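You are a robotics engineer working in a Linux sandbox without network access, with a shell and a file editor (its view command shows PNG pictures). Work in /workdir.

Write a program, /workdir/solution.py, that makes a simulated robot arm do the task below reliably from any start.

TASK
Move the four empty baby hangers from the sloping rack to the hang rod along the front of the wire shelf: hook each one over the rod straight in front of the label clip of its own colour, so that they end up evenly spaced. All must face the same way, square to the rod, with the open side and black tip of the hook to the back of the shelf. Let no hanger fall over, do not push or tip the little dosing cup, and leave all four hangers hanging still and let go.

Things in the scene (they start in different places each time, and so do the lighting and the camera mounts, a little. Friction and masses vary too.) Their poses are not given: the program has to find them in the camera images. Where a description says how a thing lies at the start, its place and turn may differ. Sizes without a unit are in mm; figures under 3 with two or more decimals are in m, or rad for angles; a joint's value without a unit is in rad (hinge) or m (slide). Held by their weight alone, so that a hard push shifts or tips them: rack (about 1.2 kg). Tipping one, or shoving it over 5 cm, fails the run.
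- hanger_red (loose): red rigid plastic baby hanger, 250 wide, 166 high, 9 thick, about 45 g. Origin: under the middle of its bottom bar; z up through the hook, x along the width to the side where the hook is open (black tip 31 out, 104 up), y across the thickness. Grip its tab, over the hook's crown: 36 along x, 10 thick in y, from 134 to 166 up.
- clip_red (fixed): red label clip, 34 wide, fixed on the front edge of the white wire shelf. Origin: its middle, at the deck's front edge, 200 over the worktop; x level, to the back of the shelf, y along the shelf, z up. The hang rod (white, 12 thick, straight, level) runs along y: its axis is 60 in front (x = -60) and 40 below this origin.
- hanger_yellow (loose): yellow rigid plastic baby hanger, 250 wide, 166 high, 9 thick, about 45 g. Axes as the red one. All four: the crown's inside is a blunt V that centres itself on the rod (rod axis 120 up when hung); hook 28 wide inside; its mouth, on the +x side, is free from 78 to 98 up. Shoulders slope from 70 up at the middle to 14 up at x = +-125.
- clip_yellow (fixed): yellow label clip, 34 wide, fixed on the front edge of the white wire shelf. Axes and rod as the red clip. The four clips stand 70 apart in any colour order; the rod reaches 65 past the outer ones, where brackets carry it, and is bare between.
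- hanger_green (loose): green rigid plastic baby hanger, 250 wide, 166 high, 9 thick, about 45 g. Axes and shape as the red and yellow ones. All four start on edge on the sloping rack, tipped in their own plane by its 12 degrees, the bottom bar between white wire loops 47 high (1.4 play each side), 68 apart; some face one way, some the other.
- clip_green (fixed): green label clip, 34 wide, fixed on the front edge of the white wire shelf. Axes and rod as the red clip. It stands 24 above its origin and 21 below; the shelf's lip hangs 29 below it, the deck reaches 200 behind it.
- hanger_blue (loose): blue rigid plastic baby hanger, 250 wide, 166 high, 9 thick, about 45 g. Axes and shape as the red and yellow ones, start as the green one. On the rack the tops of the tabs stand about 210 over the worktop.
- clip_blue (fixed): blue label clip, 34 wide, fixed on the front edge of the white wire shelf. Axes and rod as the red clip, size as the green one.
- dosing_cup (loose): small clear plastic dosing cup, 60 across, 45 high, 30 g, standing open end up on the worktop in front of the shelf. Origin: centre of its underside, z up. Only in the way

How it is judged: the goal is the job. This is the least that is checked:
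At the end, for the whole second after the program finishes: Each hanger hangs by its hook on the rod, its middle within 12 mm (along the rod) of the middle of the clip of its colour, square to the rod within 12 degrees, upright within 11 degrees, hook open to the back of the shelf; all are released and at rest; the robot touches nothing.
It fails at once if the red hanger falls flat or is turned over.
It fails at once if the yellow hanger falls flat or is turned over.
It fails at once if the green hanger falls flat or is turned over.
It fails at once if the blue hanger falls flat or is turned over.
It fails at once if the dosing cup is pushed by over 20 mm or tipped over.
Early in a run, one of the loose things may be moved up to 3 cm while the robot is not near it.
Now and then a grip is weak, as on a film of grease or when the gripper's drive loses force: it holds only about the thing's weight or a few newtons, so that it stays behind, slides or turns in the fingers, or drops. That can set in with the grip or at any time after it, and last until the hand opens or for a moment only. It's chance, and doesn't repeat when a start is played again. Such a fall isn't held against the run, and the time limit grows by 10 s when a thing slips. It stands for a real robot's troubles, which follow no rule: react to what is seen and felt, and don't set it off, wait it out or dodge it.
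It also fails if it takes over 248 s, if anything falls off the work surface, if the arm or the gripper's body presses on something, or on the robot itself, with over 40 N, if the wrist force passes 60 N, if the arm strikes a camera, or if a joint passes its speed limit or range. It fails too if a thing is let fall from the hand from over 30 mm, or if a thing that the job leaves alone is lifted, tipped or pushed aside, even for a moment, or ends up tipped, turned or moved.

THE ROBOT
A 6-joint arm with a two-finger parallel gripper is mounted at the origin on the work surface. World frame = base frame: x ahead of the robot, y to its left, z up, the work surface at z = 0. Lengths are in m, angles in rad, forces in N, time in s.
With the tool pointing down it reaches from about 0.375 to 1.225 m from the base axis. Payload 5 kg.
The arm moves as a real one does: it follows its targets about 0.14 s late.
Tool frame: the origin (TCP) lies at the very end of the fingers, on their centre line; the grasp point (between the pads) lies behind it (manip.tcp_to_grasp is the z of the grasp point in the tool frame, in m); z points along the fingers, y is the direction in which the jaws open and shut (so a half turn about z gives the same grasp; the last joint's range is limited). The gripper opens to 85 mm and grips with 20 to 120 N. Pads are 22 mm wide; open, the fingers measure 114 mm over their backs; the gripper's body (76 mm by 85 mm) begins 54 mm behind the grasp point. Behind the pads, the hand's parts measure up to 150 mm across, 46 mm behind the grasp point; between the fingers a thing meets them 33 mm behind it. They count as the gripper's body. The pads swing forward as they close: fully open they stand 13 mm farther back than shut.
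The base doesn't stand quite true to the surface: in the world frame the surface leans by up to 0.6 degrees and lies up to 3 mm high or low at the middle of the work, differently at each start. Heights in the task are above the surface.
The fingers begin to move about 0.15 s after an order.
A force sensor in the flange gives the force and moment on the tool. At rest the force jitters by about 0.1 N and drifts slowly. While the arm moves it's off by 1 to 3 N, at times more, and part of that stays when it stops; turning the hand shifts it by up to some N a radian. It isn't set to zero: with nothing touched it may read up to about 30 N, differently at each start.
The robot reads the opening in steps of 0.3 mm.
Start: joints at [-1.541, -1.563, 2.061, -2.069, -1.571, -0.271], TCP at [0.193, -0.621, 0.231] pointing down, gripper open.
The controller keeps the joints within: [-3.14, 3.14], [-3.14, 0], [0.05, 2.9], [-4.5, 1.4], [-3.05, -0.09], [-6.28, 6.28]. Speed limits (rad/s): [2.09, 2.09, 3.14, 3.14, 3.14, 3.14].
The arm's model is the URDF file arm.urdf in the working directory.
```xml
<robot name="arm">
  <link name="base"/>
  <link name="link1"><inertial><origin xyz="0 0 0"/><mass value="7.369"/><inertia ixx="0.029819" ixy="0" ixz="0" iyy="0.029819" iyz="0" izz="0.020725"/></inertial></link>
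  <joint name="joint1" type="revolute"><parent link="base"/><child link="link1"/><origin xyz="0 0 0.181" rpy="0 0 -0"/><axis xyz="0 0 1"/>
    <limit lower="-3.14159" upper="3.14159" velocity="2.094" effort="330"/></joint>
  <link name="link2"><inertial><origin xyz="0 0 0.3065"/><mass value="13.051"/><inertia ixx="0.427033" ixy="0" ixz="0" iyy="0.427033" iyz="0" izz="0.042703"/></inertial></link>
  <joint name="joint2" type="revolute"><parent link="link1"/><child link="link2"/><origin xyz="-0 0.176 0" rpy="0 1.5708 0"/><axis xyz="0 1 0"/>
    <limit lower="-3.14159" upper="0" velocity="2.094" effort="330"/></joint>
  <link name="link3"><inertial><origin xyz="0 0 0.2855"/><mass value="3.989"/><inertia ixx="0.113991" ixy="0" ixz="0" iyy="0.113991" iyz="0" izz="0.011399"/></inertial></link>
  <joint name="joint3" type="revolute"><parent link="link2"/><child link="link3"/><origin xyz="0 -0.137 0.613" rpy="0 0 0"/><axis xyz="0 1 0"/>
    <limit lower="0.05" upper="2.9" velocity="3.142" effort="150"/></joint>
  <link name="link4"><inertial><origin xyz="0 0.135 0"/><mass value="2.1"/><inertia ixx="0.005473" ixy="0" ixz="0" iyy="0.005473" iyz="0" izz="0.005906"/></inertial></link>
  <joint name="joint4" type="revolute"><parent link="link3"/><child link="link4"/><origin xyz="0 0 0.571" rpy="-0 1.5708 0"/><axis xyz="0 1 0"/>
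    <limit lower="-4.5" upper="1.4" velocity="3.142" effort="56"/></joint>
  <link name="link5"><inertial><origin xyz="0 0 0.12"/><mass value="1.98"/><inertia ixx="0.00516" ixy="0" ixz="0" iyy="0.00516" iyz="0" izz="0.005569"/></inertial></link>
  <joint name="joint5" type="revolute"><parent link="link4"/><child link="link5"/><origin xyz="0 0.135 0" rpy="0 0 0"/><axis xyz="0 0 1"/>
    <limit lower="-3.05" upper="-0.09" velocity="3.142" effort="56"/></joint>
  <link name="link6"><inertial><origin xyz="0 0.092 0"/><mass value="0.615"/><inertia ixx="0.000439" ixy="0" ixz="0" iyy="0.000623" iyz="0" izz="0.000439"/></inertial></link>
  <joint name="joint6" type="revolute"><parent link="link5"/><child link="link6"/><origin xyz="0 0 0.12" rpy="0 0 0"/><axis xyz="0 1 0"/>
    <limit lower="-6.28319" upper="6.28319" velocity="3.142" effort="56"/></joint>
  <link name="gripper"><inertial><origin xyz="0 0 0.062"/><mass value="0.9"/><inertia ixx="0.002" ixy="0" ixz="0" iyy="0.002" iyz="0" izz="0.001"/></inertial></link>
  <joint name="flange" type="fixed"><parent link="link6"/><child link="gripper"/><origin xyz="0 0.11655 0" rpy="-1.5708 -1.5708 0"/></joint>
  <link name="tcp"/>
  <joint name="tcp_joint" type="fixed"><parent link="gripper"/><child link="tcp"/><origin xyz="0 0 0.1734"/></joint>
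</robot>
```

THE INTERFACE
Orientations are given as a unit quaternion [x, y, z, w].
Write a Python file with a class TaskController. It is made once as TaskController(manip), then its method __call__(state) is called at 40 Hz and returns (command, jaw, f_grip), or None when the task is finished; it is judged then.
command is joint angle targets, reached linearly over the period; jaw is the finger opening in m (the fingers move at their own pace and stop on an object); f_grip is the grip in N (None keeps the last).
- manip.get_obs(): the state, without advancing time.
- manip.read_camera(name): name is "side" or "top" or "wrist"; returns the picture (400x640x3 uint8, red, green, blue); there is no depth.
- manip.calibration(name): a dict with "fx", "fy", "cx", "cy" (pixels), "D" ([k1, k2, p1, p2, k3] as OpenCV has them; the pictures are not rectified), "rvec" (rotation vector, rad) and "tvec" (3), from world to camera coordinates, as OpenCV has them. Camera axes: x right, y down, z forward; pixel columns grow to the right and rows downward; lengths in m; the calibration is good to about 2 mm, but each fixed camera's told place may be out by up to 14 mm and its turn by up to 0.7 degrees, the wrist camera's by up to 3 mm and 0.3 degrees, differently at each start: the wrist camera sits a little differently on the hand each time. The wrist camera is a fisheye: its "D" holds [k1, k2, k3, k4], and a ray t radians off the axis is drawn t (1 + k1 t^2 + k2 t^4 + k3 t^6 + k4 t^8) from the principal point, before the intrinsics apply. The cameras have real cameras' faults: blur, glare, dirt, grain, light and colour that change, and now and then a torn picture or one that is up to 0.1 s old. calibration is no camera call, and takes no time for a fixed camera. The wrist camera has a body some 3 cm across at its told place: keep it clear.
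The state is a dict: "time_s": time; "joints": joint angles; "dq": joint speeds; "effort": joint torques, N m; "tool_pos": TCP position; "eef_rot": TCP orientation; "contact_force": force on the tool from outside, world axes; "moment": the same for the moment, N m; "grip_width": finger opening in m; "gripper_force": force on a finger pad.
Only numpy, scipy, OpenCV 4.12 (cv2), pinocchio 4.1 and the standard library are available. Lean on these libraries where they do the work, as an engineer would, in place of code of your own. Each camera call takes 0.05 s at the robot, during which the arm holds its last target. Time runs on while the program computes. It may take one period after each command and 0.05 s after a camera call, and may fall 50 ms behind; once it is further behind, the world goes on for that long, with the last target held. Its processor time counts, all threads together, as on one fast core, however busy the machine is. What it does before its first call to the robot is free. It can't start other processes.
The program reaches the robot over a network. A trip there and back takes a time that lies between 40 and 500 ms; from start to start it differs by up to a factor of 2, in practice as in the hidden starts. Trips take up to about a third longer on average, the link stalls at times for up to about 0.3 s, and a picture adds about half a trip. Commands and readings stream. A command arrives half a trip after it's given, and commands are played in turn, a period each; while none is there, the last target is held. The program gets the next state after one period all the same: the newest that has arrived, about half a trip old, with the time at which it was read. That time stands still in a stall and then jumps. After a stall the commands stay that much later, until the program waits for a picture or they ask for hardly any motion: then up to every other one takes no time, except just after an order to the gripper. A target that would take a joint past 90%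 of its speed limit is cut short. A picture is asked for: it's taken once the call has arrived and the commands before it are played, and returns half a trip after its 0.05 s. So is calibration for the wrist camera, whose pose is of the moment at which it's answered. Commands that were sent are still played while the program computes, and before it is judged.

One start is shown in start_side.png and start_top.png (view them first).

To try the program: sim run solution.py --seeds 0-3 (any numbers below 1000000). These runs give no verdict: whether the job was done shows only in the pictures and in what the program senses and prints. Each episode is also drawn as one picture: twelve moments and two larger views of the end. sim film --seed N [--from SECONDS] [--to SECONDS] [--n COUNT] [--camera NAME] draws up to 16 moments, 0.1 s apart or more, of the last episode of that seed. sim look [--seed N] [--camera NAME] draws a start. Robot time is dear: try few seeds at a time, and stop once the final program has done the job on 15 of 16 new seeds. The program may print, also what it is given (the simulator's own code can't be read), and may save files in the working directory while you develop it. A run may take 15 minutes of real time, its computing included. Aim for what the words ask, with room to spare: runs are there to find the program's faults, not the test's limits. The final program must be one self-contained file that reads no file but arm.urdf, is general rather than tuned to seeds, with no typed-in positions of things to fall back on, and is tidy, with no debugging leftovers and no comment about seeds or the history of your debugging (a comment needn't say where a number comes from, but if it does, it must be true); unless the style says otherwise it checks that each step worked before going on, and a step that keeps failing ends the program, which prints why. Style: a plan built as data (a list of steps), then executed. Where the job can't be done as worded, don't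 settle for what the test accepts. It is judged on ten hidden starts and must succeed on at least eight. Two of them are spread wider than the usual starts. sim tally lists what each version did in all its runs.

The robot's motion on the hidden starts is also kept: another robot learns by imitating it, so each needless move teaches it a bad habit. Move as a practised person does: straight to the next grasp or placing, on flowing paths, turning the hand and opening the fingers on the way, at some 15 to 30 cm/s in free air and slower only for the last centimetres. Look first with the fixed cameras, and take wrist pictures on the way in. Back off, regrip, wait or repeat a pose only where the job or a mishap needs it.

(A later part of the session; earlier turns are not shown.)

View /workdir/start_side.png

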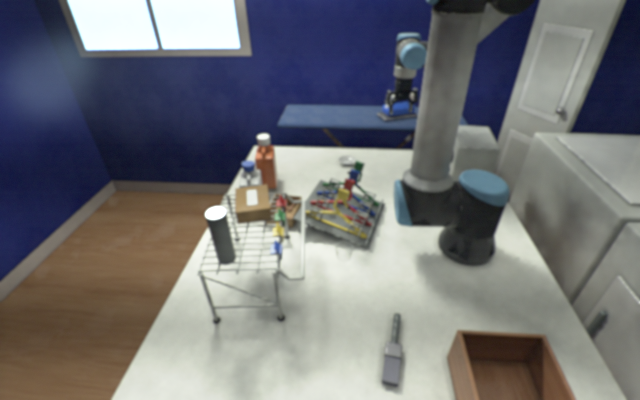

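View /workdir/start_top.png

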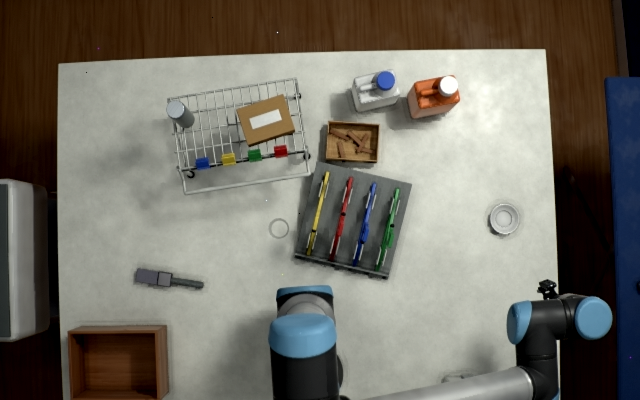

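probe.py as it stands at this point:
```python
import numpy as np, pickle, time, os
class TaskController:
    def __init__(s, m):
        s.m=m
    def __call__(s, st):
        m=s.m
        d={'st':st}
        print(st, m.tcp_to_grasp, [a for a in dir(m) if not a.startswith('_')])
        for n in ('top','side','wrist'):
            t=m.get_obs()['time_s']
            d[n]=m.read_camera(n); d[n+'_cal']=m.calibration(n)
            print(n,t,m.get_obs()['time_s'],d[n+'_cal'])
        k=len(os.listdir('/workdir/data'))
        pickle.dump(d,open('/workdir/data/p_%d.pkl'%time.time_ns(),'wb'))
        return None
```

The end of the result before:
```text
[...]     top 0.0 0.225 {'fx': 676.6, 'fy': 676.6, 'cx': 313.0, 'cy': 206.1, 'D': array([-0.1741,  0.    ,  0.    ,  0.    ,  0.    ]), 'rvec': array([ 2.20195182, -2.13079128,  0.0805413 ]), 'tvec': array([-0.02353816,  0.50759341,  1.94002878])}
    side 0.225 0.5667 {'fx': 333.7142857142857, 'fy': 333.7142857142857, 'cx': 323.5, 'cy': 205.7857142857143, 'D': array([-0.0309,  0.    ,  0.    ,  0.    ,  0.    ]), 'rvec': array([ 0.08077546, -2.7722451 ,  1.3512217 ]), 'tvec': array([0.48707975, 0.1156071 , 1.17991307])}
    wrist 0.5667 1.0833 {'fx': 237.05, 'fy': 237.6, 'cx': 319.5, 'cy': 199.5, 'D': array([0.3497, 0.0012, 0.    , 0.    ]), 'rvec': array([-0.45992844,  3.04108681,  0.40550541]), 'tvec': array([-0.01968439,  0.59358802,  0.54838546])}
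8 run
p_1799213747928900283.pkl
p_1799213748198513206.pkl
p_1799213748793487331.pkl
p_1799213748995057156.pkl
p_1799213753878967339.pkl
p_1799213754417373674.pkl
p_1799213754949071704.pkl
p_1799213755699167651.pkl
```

```bash
cd /workdir; cat > v.py <<'E'
import pickle,glob,cv2,numpy as np
from scipy.spatial.transform import Rotation as R
D=[pickle.load(open(f,'rb')) for f in sorted(glob.glob('data/p_*'))]
ims=[cv2.resize(d['top'][30:330,110:530,::-1],None,fx=2,fy=2,interpolation=cv2.INTER_CUBIC) for d in D]
cv2.imwrite('pics/t0.png',np.vstack([np.hstack(ims[0:2]),np.hstack(ims[2:4])]))
cv2.imwrite('pics/t1.png',np.vstack([np.hstack(ims[4:6]),np.hstack(ims[6:8])]))
ims=[cv2.resize(d['side'][130:330,170:410,::-1],None,fx=2,fy=2,interpolation=cv2.INTER_CUBIC) for d in D]
cv2.imwrite('pics/s0.png',np.vstack([np.hstack(ims[0:4]),np.hstack(ims[4:8])]))
ims=[d['wrist'][...,::-1] for d in D]
cv2.imwrite('pics/w0.png',np.vstack([np.hstack(ims[0:3]),np.hstack(ims[3:6])]))
np.set_printoptions(precision=4,suppress=True)
for d in D[:2]:
  for n in ('top','side','wrist'):
    c=d[n+'_cal'];Rc=R.from_rotvec(c['rvec']).as_matrix();p=-Rc.T@c['tvec'];print(n,p)
  Rt=R.from_quat(d['st']['eef_rot']).as_matrix()
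  print(Rt.T@(p-d['st']['tool_pos']));print(Rt.T@Rc.T);print(Rt)
E
python3 v.py
```

View /workdir/pics/t0.png

View /workdir/pics/t1.png

View /workdir/pics/s0.png

View /workdir/pics/w0.png

```text
top [ 0.3593 -0.014   2.0046]
side [0.4223 0.9132 0.841 ]
wrist [ 0.193  -0.6903  0.3737]
[ 0.0665  0.0202 -0.1424]
[[-0.0006 -0.9651 -0.262 ]
 [ 1.     -0.0005 -0.0004]
 [ 0.0003 -0.262   0.9651]]
[[ 0.2963 -0.9551 -0.    ]
 [-0.9551 -0.2963 -0.0001]
 [ 0.      0.     -1.    ]]
top [ 0.3551 -0.0221  2.0009]
side [0.397  0.9258 0.8006]
wrist [ 0.193  -0.6903  0.3737]
[ 0.0665  0.0202 -0.1424]
[[-0.0006 -0.965  -0.2621]
 [ 1.     -0.0006 -0.0004]
 [ 0.0002 -0.2621  0.965 ]]
[[ 0.2963 -0.9551  0.0001]
 [-0.9551 -0.2963 -0.0001]
 [ 0.0001 -0.     -1.    ]]
```

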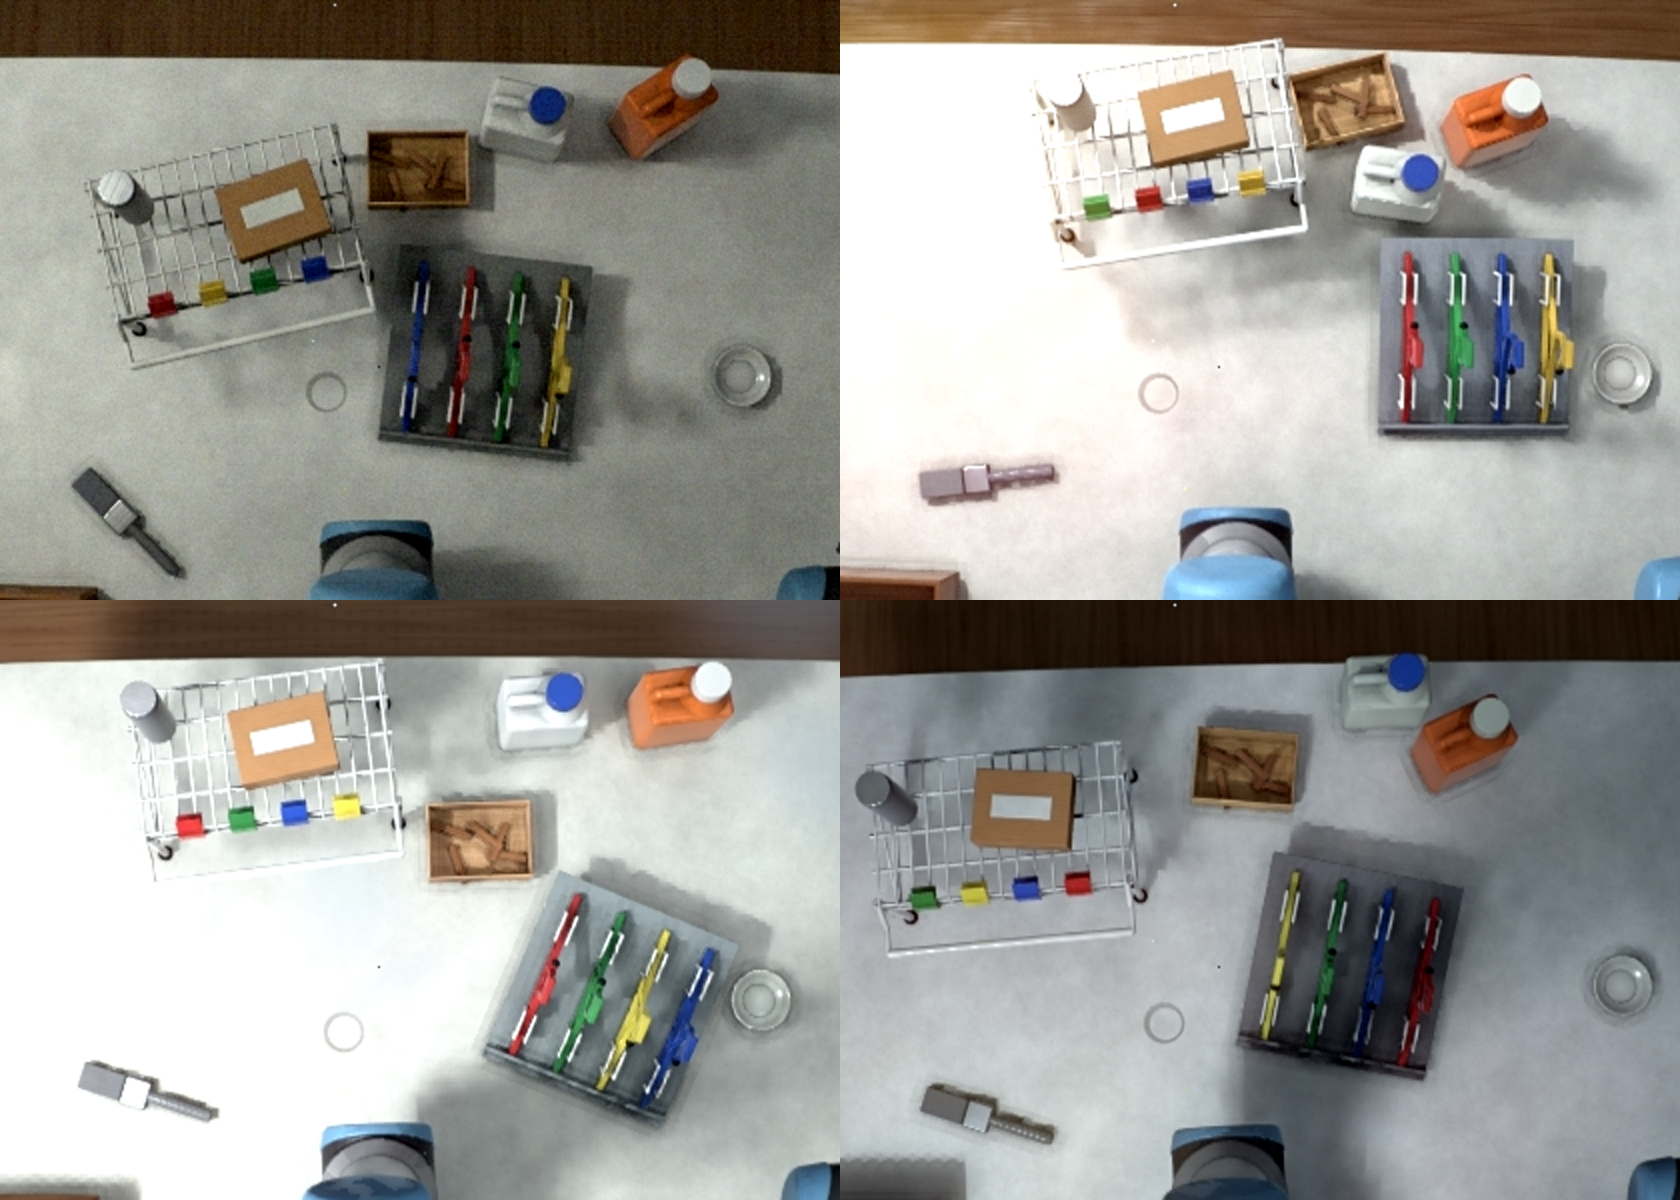

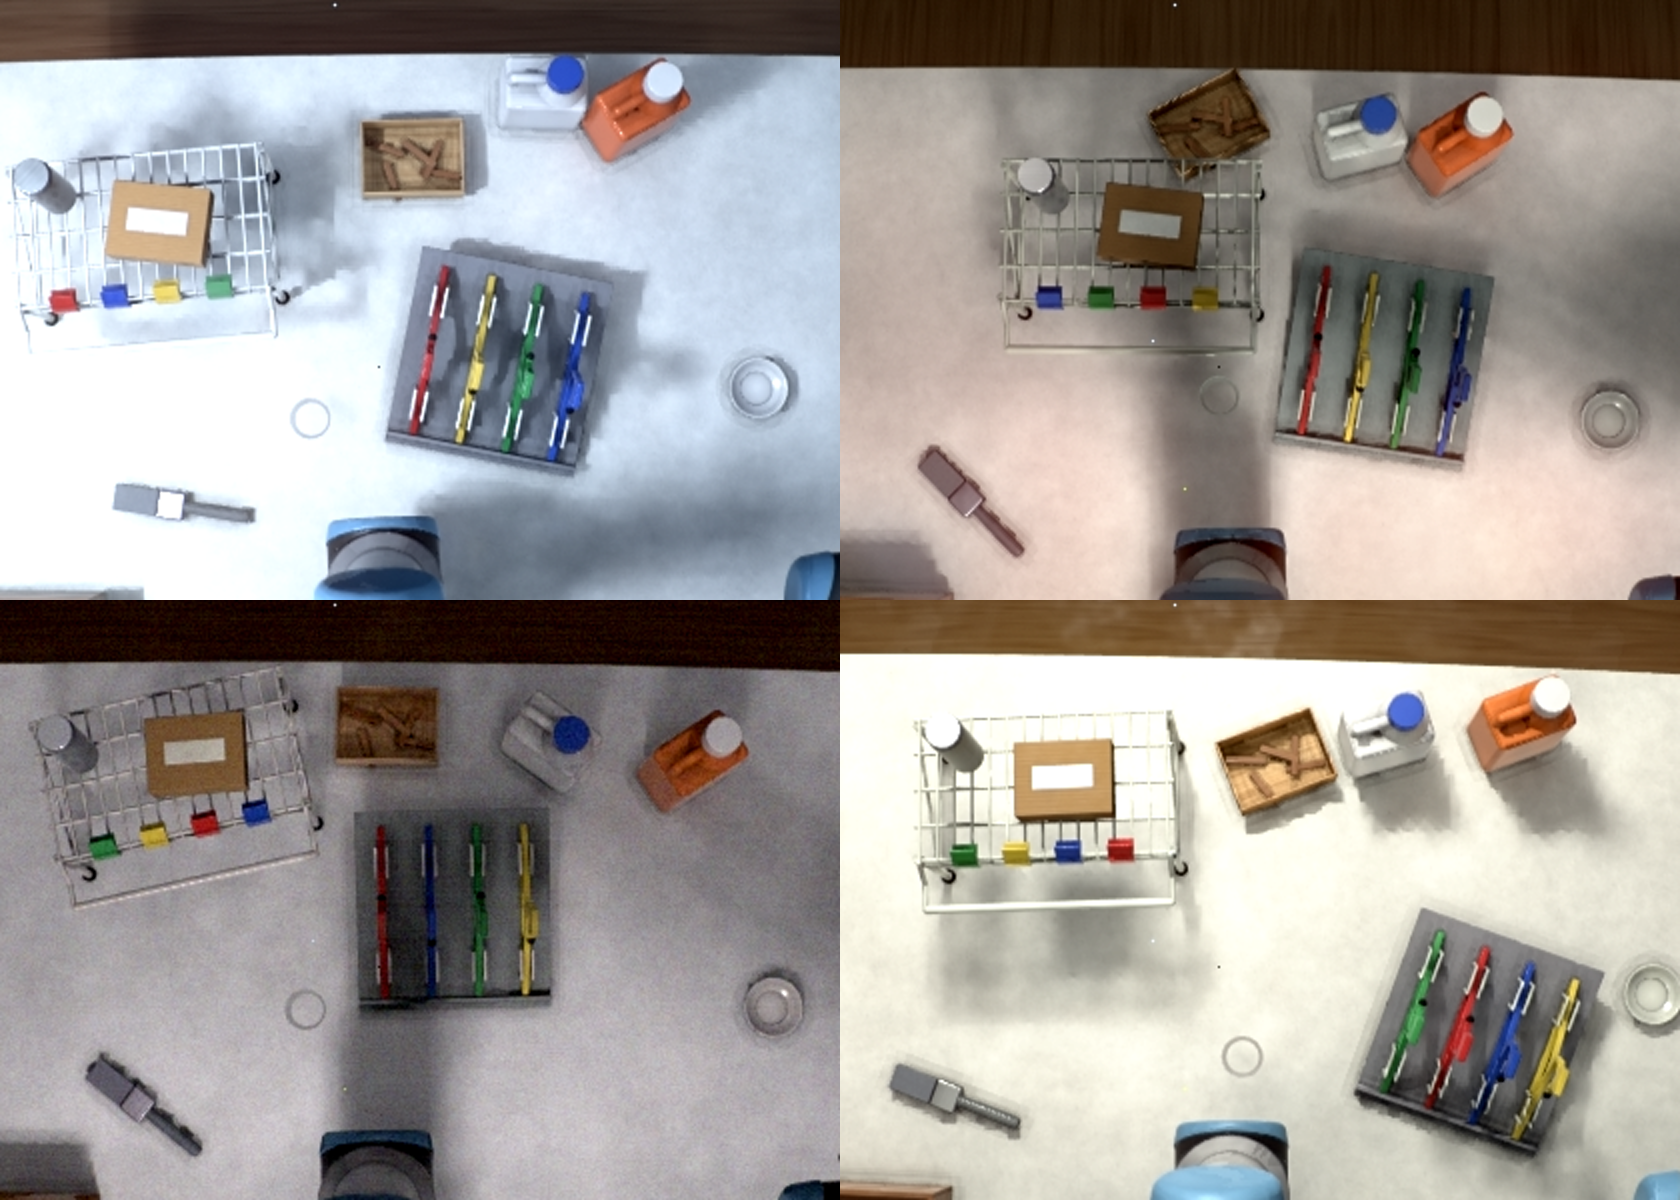

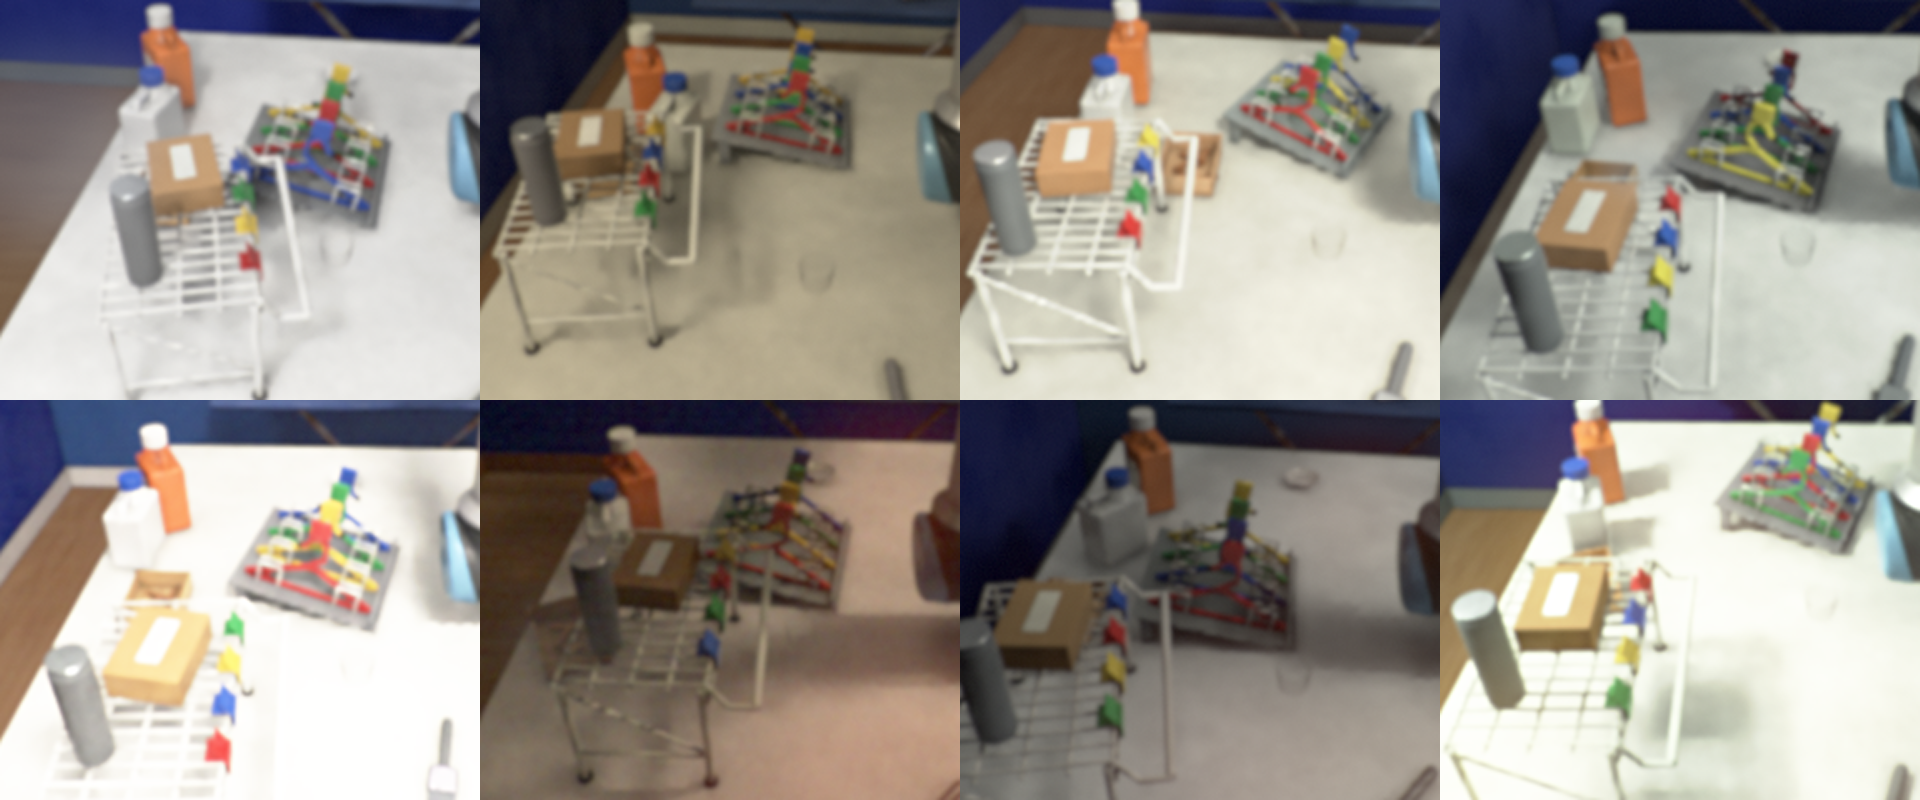

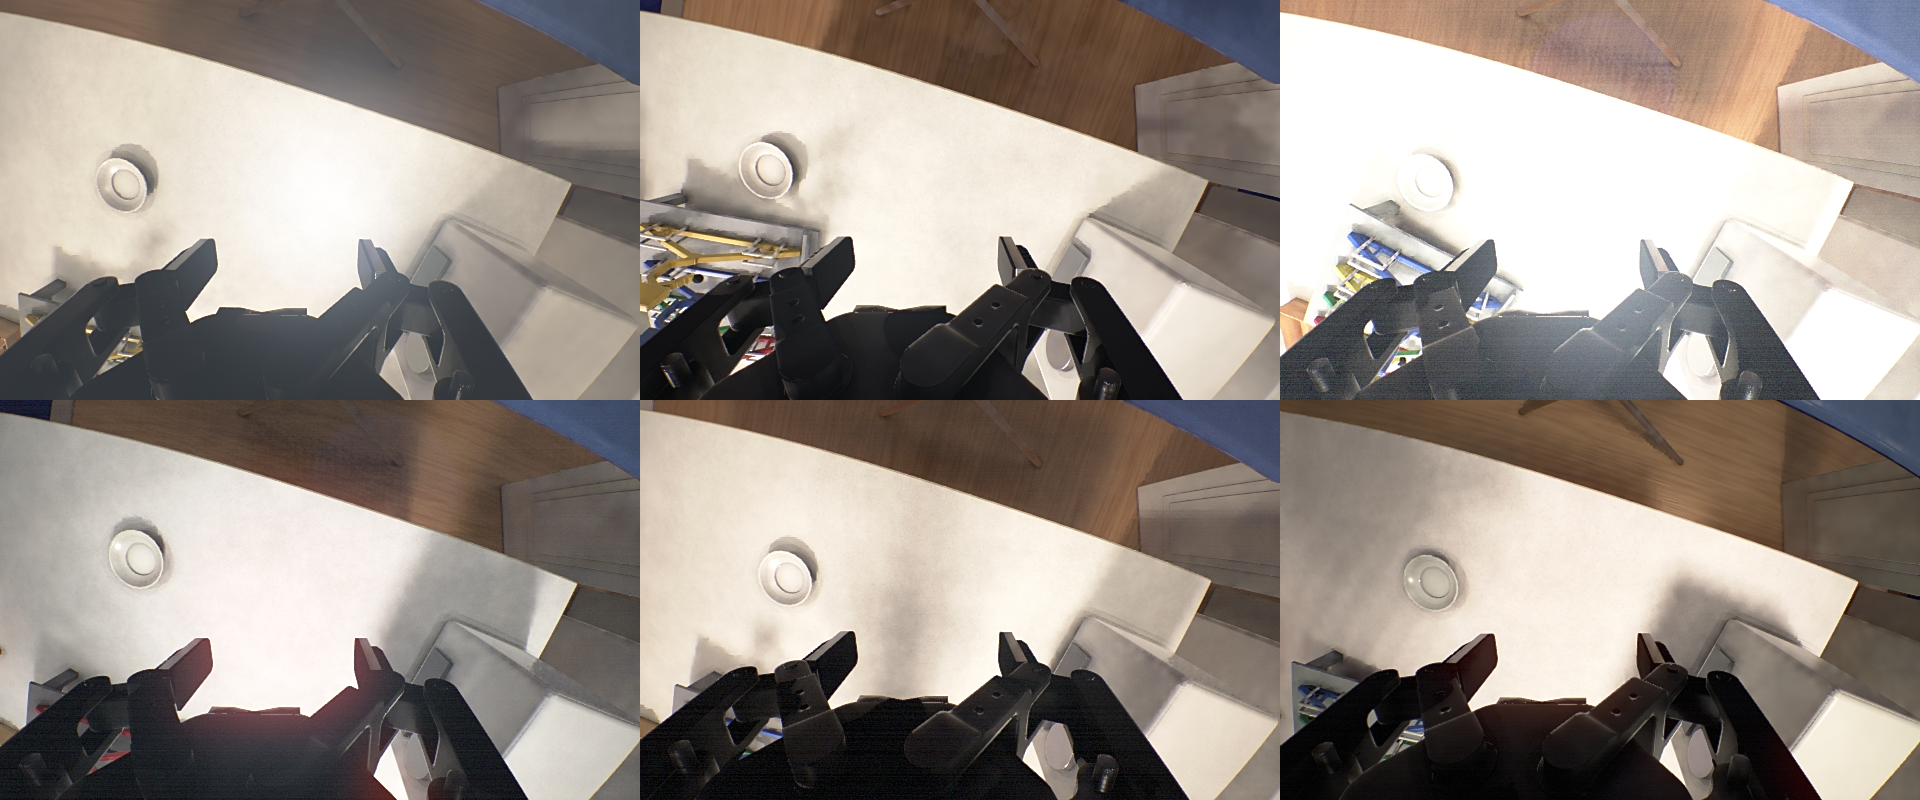

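```bash
cd /workdir; cat > v.py <<'E'
import pickle,glob,cv2,numpy as np
D=[pickle.load(open(f,'rb')) for f in sorted(glob.glob('data/p_*'))]
out=[]
for d in D:
    im=cv2.GaussianBlur(d['top'].astype(np.float32),(0,0),0.7)
    w=np.median(im[80:280,120:520].reshape(-1,3),0)
    n=im/w
    hsv=cv2.cvtColor(n.astype(np.float32),cv2.COLOR_RGB2HSV)
    ch=n.max(2)-n.min(2)
    m=((hsv[...,1]>0.4)&(ch>0.08)).astype(np.uint8)
    k,l,s,c=cv2.connectedComponentsWithStats(m)
    print(w)
    print('  ',[(int(s[i,4]),*[round(float(x),2) for x in np.median(np.c_[(hsv[l==i][:,0]+60)%360-60,hsv[l==i][:,1:]],0)]) for i in range(1,k) if 40<s[i,4]<2500 and 40<c[i,1]<300 and c[i,0]<500])
E
python3 v.py
```

```text
[134.25589 135.52612 126.77311]
   [(261, 225.64, 0.87, 0.78), (1966, 30.52, 0.78, 0.52), (1449, 31.51, 0.57, 0.89), (145, 228.6, 0.9, 0.55), (376, 227.04, 0.73, 0.46), (458, 2.37, 0.72, 0.49), (123, 129.12, 0.75, 0.45), (449, 127.16, 0.61, 0.4), (592, 47.81, 0.64, 0.68), (138, 47.02, 0.72, 0.9), (134, 0.48, 0.81, 0.63), (81, 32.29, 0.66, 0.15), (437, 31.27, 0.76, 0.14), (318, 205.26, 0.5, 0.58)]
[214.39946 212.55614 208.04913]
   [(1795, 29.51, 0.51, 0.63), (1200, 30.52, 0.44, 0.97), (1064, 19.3, 0.71, 0.98), (246, 227.52, 0.69, 0.87), (126, 45.19, 0.6, 0.83), (111, 233.94, 0.6, 0.6), (131, 4.88, 0.69, 0.73), (80, 88.64, 0.52, 0.6), (414, -2.73, 0.62, 0.7), (585, 225.04, 0.68, 0.61), (451, 137.58, 0.54, 0.62), (559, 46.35, 0.54, 0.74), (148, 211.43, 0.45, 0.57)]
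[223.16753 226.8923  221.46158]
   [(1321, 20.48, 0.64, 0.93), (269, 225.26, 0.71, 0.89), (1187, 27.12, 0.45, 1.01), (121, 55.28, 0.57, 1.11), (135, 225.53, 0.71, 0.91), (1436, 26.15, 0.48, 0.67), (103, 132.73, 0.54, 0.71), (138, -0.8, 0.7, 0.99), (398, -2.66, 0.58, 0.74), (385, 138.62, 0.48, 0.54), (619, 224.06, 0.68, 0.53), (365, 54.4, 0.52, 0.85), (177, 208.9, 0.46, 0.51)]
[130.71722 135.58878 139.34534]
   [(1122, 18.48, 0.77, 0.9), (1747, 29.12, 0.62, 0.68), (1380, 27.83, 0.54, 0.99), (141, 0.59, 0.77, 1.08), (334, 55.05, 0.49, 0.92), (124, 230.58, 0.65, 1.05), (129, 54.2, 0.64, 1.33), (362, 138.35, 0.59, 0.43), (98, 113.69, 0.53, 0.77), (558, 224.09, 0.78, 0.43), (579, -4.62, 0.8, 0.41), (162, 208.12, 0.54, 0.45)]
[200.58377 213.80106 232.01642]
   [(267, 225.63, 0.72, 0.85), (1137, 15.06, 0.66, 0.9), (1265, 28.65, 0.44, 0.64), (1085, 31.05, 0.43, 1.04), (288, -4.36, 0.55, 0.69), (299, 46.75, 0.48, 0.85), (109, 45.23, 0.54, 1.15), (111, 228.84, 0.6, 0.93), (356, 142.7, 0.49, 0.55), (113, 1.04, 0.6, 0.97), (528, 224.93, 0.64, 0.62), (139, 210.17, 0.45, 0.49)]
[151.06424 142.86423 135.34332]
   [(1042, 240.0, 1.0, 0.1), (266, 223.6, 0.74, 1.02), (1117, 19.07, 0.74, 1.07), (1459, 34.09, 0.65, 0.51), (353, 2.34, 0.62, 0.6), (426, 51.25, 0.54, 0.73), (312, 125.18, 0.58, 0.33), (148, 1.98, 0.83, 0.59), (117, 232.4, 0.64, 0.88), (103, 117.44, 0.55, 0.57), (144, 50.11, 0.77, 0.61), (403, 232.47, 0.58, 0.49)]
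[137.03273 131.1786  133.45807]
   [(1793, 27.76, 0.73, 0.55), (1185, 19.81, 0.8, 0.86), (1471, 32.76, 0.56, 0.82), (270, 227.2, 0.85, 0.69), (140, 226.31, 0.8, 0.87), (140, 0.02, 0.81, 0.98), (142, 50.28, 0.66, 1.21), (422, -0.58, 0.75, 0.47), (284, 230.89, 0.77, 0.35), (376, 131.91, 0.57, 0.39), (489, 50.29, 0.59, 0.75), (122, 133.28, 0.63, 0.79), (120, 228.72, 0.79, 0.35), (355, 209.59, 0.63, 0.44)]
[228.28873 225.15543 209.66843]
   [(1083, 21.66, 0.7, 0.78), (251, 227.66, 0.65, 1.0), (1671, 30.84, 0.51, 0.66), (1264, 32.69, 0.44, 0.86), (131, 2.82, 0.71, 0.61), (118, 228.43, 0.65, 0.54), (102, 120.03, 0.56, 0.4), (119, 50.2, 0.62, 0.68), (342, 132.67, 0.48, 0.56), (535, -0.68, 0.67, 0.62), (598, 226.46, 0.7, 0.55), (640, 50.17, 0.56, 0.67), (51, 208.35, 0.41, 0.84), (117, 208.07, 0.44, 0.64)]
```

```bash
cd /workdir; cat > lib.py <<'E'
import itertools, numpy as np, cv2, pinocchio as pin
from scipy.spatial.transform import Rotation
DT=1/40
HUES={'red':(0,12),'yellow':(51,13),'green':(125,45),'blue':(228,15)}
def pose(p,yaw=0,pitch=0,roll=0):
    T=np.eye(4);T[:3,:3]=Rotation.from_euler('ZYX',[yaw,pitch,roll]).as_matrix();T[:3,3]=p;return T
DOWN=np.diag([1.,-1,-1,1])
def camT(c):
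    T=np.eye(4);T[:3,:3]=cv2.Rodrigues(np.array(c['rvec']))[0];T[:3,3]=c['tvec'];return np.linalg.inv(T)
def K(c): return np.array([[c['fx'],0,c['cx']],[0,c['fy'],c['cy']],[0,0,1.]])
def back(c,px,z):
    T=camT(c);u=cv2.undistortPoints(np.array(px,float).reshape(-1,1,2),K(c),c['D'])[:,0]
    r=np.c_[u,np.ones(len(u))]@T[:3,:3].T
    return T[:3,3]+r*((z-T[2,3])/r[:,2])[:,None]
def rough(img,c):
    im=cv2.GaussianBlur(img.astype(np.float32),(0,0),0.7)
    n=im/np.median(im[80:280,120:520].reshape(-1,3),0)
    hsv=cv2.cvtColor(n,cv2.COLOR_RGB2HSV);ch=n.max(2)-n.min(2)
    clips={};H={}
    for k,(h,w) in HUES.items():
        m=((abs((hsv[...,0]-h+180)%360-180)<w)&(hsv[...,1]>0.35)&(ch>0.07)).astype(np.uint8)
        m=cv2.morphologyEx(m,cv2.MORPH_OPEN,np.ones((2,2)))
        nn,l=cv2.connectedComponents(cv2.dilate(m,np.ones((7,7))))
        clips[k]=[];best=9
        for i in range(1,nn):
            px=np.argwhere((l==i)&(m>0))[:,::-1]
            if not 40<len(px)<1200: continue
            if len(px)<260: clips[k].append(back(c,px.mean(0),.21)[0])
            P=back(c,px,.08)[:,:2];u=np.linalg.svd(P-P.mean(0),full_matrices=False)[2]
            q=(P-P.mean(0))@u.T;e=abs(np.ptp(q[:,0])-.25)+q[:,1].std()*3
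            if e<best:
                best=e;a=u[0]*np.sign(u[0,0]);H[k]=(P.mean(0)+u[0]*(q[:,0].max()+q[:,0].min())/2,np.arctan2(a[1],a[0]))
    best=9
    for cs in itertools.product(*clips.values()):
        P=np.array(cs)[:,:2];u=np.linalg.svd(P-P.mean(0))[2][0];u=u*np.sign(u[1]);s=(P-P.mean(0))@u
        off=(np.argsort(np.argsort(s))-1.5)*.07
        e=np.abs(P-P.mean(0)-off[:,None]*u).max()
        if e<best:best=e;S=(P.mean(0),np.arctan2(-u[0],u[1]),dict(zip(clips,off)))
    return H,S
class Arm:
    def __init__(s):
        s.m=pin.buildModelFromUrdf('arm.urdf');s.d=s.m.createData();s.f=s.m.getFrameId('tcp')
    def fk(s,q):
        pin.framesForwardKinematics(s.m,s.d,np.array(q));return s.d.oMf[s.f].homogeneous.copy()
    def ik(s,T,q):
        q=np.array(q)
        for _ in range(20):
            e=pin.log6(pin.SE3(np.linalg.inv(s.fk(q))@T)).vector
            if abs(e).max()<1e-6:break
            q+=np.linalg.solve(pin.computeFrameJacobian(s.m,s.d,q,s.f),e)
        return q
E
cat > probe.py <<'E'
import sys;sys.path.insert(0,'/workdir')
E
cat lib.py > probe.py; cat >> probe.py <<'E'
import pickle,time
from scipy.spatial.transform import Slerp
class TaskController:
    def __init__(s,m):
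        s.m=m;s.a=Arm();s.g=s.run();s.log=[]
    def __call__(s,st):
        s.st=st;return next(s.g,None)
    def go(s,T,jaw=.085):
        A=s.a.fk(s.q);ang=np.linalg.norm(pin.log3(A[:3,:3].T@T[:3,:3]))
        n=int(40*max(np.linalg.norm(A[:3,3]-T[:3,3])/.22,ang/1.,.6))
        sl=Slerp([0,1],Rotation.from_matrix([A[:3,:3],T[:3,:3]]))
        for u in np.linspace(0,1,n):
            u=u*u*(3-2*u);X=np.eye(4);X[:3,:3]=sl(u).as_matrix();X[:3,3]=A[:3,3]*(1-u)+T[:3,3]*u
            s.q=s.a.ik(X,s.q);yield s.q,jaw,None
        for _ in range(16):yield s.q,jaw,None
        im=s.m.read_camera('wrist');st=s.m.get_obs()
        s.log.append((im,s.m.calibration('wrist'),st,s.q))
    def run(s):
        m=s.m;s.q=s.st['joints']
        top=m.read_camera('top');c=m.calibration('top')
        H,S=rough(top,c);print(H,S)
        s.log.append((m.read_camera('wrist'),m.calibration('wrist'),s.st,s.q))
        hs=sorted(H.values(),key=lambda h:h[0][1]);yaw=np.mean([h[1] for h in hs])
        F=pose([*hs[0][0],0],yaw)
        # side view of the outer hanger
        yield from s.go(F@pose([0,-.2,.30],np.pi/2)@DOWN)
        yield from s.go(F@pose([-.02,-.10,.19],-np.pi/2+np.pi,-.9)@DOWN) if False else iter(())
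        yield from s.go(F@pose([-.02,-.10,.26],np.pi/2,-.5)@DOWN)
        yield from s.go(F@pose([-.02,-.07,.22],np.pi/2,-.9)@DOWN)
        yield from s.go(F@pose([-.02,-.07,.30],0,0)@DOWN)
        for h in (hs[0],hs[2]):
            F=pose([*h[0],0],yaw)
            yield from s.go(F@pose([-.05,0,.30],0,-.21)@DOWN,.04)
            yield from s.go(F@pose([-.04,0,.25],0,-.21)@DOWN,.04)
        yield from s.go(F@pose([-.04,0,.33],0,0)@DOWN,.04)
        G=pose([*S[0],0],S[1])
        yield from s.go(G@pose([-.12,.035,.32])@DOWN,.01)
        yield from s.go(G@pose([-.12,.035,.22])@DOWN,.01)
        yield from s.go(G@pose([-.09,-.105,.22])@DOWN,.01)
        yield from s.go(G@pose([-.12,0,.22],0,-.6)@DOWN,.085)
        yield from s.go(G@pose([-.06,0,.3],0,0)@DOWN,.085)
        yield from s.go(G@pose([-.03,-.12,.30],np.pi/2,-.6)@DOWN,.085)
        pickle.dump((top,c,s.log),open('/workdir/data/q_%d.pkl'%time.time_ns(),'wb'))
E
python3 - <<'E'
from lib import *
import pickle,glob
np.set_printoptions(precision=3,suppress=True)
for f in sorted(glob.glob('data/p_*')):
    d=pickle.load(open(f,'rb'));H,S=rough(d['top'],d['top_cal']);print({k:(v[0],round(v[1],2)) for k,v in H.items()},S[:2])
d=pickle.load(open(sorted(glob.glob('data/p_*'))[5],'rb'));H,S=rough(d['top'],d['top_cal'])
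p=back(d['top_cal'],[(1218-840)/2+110-.25,395/2+30-.25],.045)[0];print(np.linalg.inv(pose([*S[0],0],S[1]))@[*p,1],S)
E
```

```text
{'red': (array([ 0.514, -0.109]), np.float64(-0.11)), 'yellow': (array([ 0.5  , -0.245]), np.float64(-0.11)), 'green': (array([ 0.505, -0.177]), np.float64(-0.11)), 'blue': (array([ 0.522, -0.041]), np.float64(-0.1))} (array([0.586, 0.199]), np.float64(0.24652666964364034))
{'red': (array([ 0.504, -0.25 ]), np.float64(0.01)), 'yellow': (array([ 0.507, -0.456]), np.float64(0.0)), 'green': (array([ 0.505, -0.319]), np.float64(0.0)), 'blue': (array([ 0.506, -0.388]), np.float64(0.0))} (array([0.677, 0.083]), np.float64(0.17944635899531586))
{'red': (array([ 0.466, -0.229]), np.float64(-0.41)), 'yellow': (array([ 0.414, -0.355]), np.float64(-0.41)), 'green': (array([ 0.441, -0.292]), np.float64(-0.41)), 'blue': (array([ 0.387, -0.418]), np.float64(-0.42))} (array([0.677, 0.149]), np.float64(0.10934965510273448))
{'red': (array([ 0.439, -0.248]), np.float64(-0.23)), 'yellow': (array([ 0.483, -0.049]), np.float64(-0.21)), 'green': (array([ 0.469, -0.116]), np.float64(-0.21)), 'blue': (array([ 0.456, -0.182]), np.float64(-0.22))} (array([0.569, 0.325]), np.float64(0.0678443463263403))
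Traceback (most recent call last):
  File "<stdin>", line 5, in <module>
  File "/workdir/lib.py", line 39, in rough
    return H,S
             ^
UnboundLocalError: cannot access local variable 'S' where it is not associated with a value
```

```bash
cd /workdir; python3 - <<'E'
s=open('probe.py').read()
a=s.index("        yield from s.go(F@pose([0,-.2");b=s.index("        yield from s.go(F@pose([-.02,-.07,.30]")
s=s[:a]+"""        yield from s.go(F@pose([-.02,-.12,.27],-np.pi/2,.6)@DOWN)
        yield from s.go(F@pose([-.02,-.06,.21],-np.pi/2,.9)@DOWN)
        yield from s.go(F@pose([-.02,-.03,.24],-np.pi/2,.9)@DOWN)
"""+s[b:]
s=s.replace("G@pose([-.03,-.12,.30],np.pi/2,-.6)","G@pose([-.01,-.09,.27],-np.pi/2,.8)")
open('probe.py','w').write(s)
E
sim run probe.py --seeds 0; python3 - <<'E'
import pickle,glob,cv2,numpy as np
top,c,log=pickle.load(open(sorted(glob.glob('/workdir/data/q_*'))[-1],'rb'))
ims=[l[0][...,::-1] for l in log[1:]];print(len(ims))
ims+= [ims[0]*0]*(18-len(ims))
for k in range(2): cv2.imwrite('/workdir/pics/w%d.png'%k,np.vstack([np.hstack(ims[9*k+3*i:9*k+3*i+3]) for i in range(3)]))
E
```

View /workdir/pics/w0.png

View /workdir/pics/w1.png

```text
seed 0: ran (30.88 s)
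  peaks (forces smoothed over 0.04 s; joint_speed as a share of its limit): {'wrist_N': 3.42, 'joint_speed': 0.67}
  printed:
    {'red': (array([ 0.46632461, -0.22859104]), np.float64(-0.41129838504721816)), 'yellow': (array([ 0.41384124, -0.35525295]), np.float64(-0.41070941468911965)), 'green': (array([ 0.44052296, -0.29247357]), np.float64(-0.4139848285290221)), 'blue': (array([ 0.38674273, -0.41760973]), np.float64(-0.4175765637199632))} (array([0.67675315, 0.14889368]), np.float64(0.10934965510273448), {'red': np.float64(0.10500000000000001), 'yellow': np.float64(-0.10500000000000001), 'green': np.float64(0.035), 'blue': np.float64(-0.035)})
seed 0 drawn, picture: /workdir/pics/film_9_0.png
1 run
15
```

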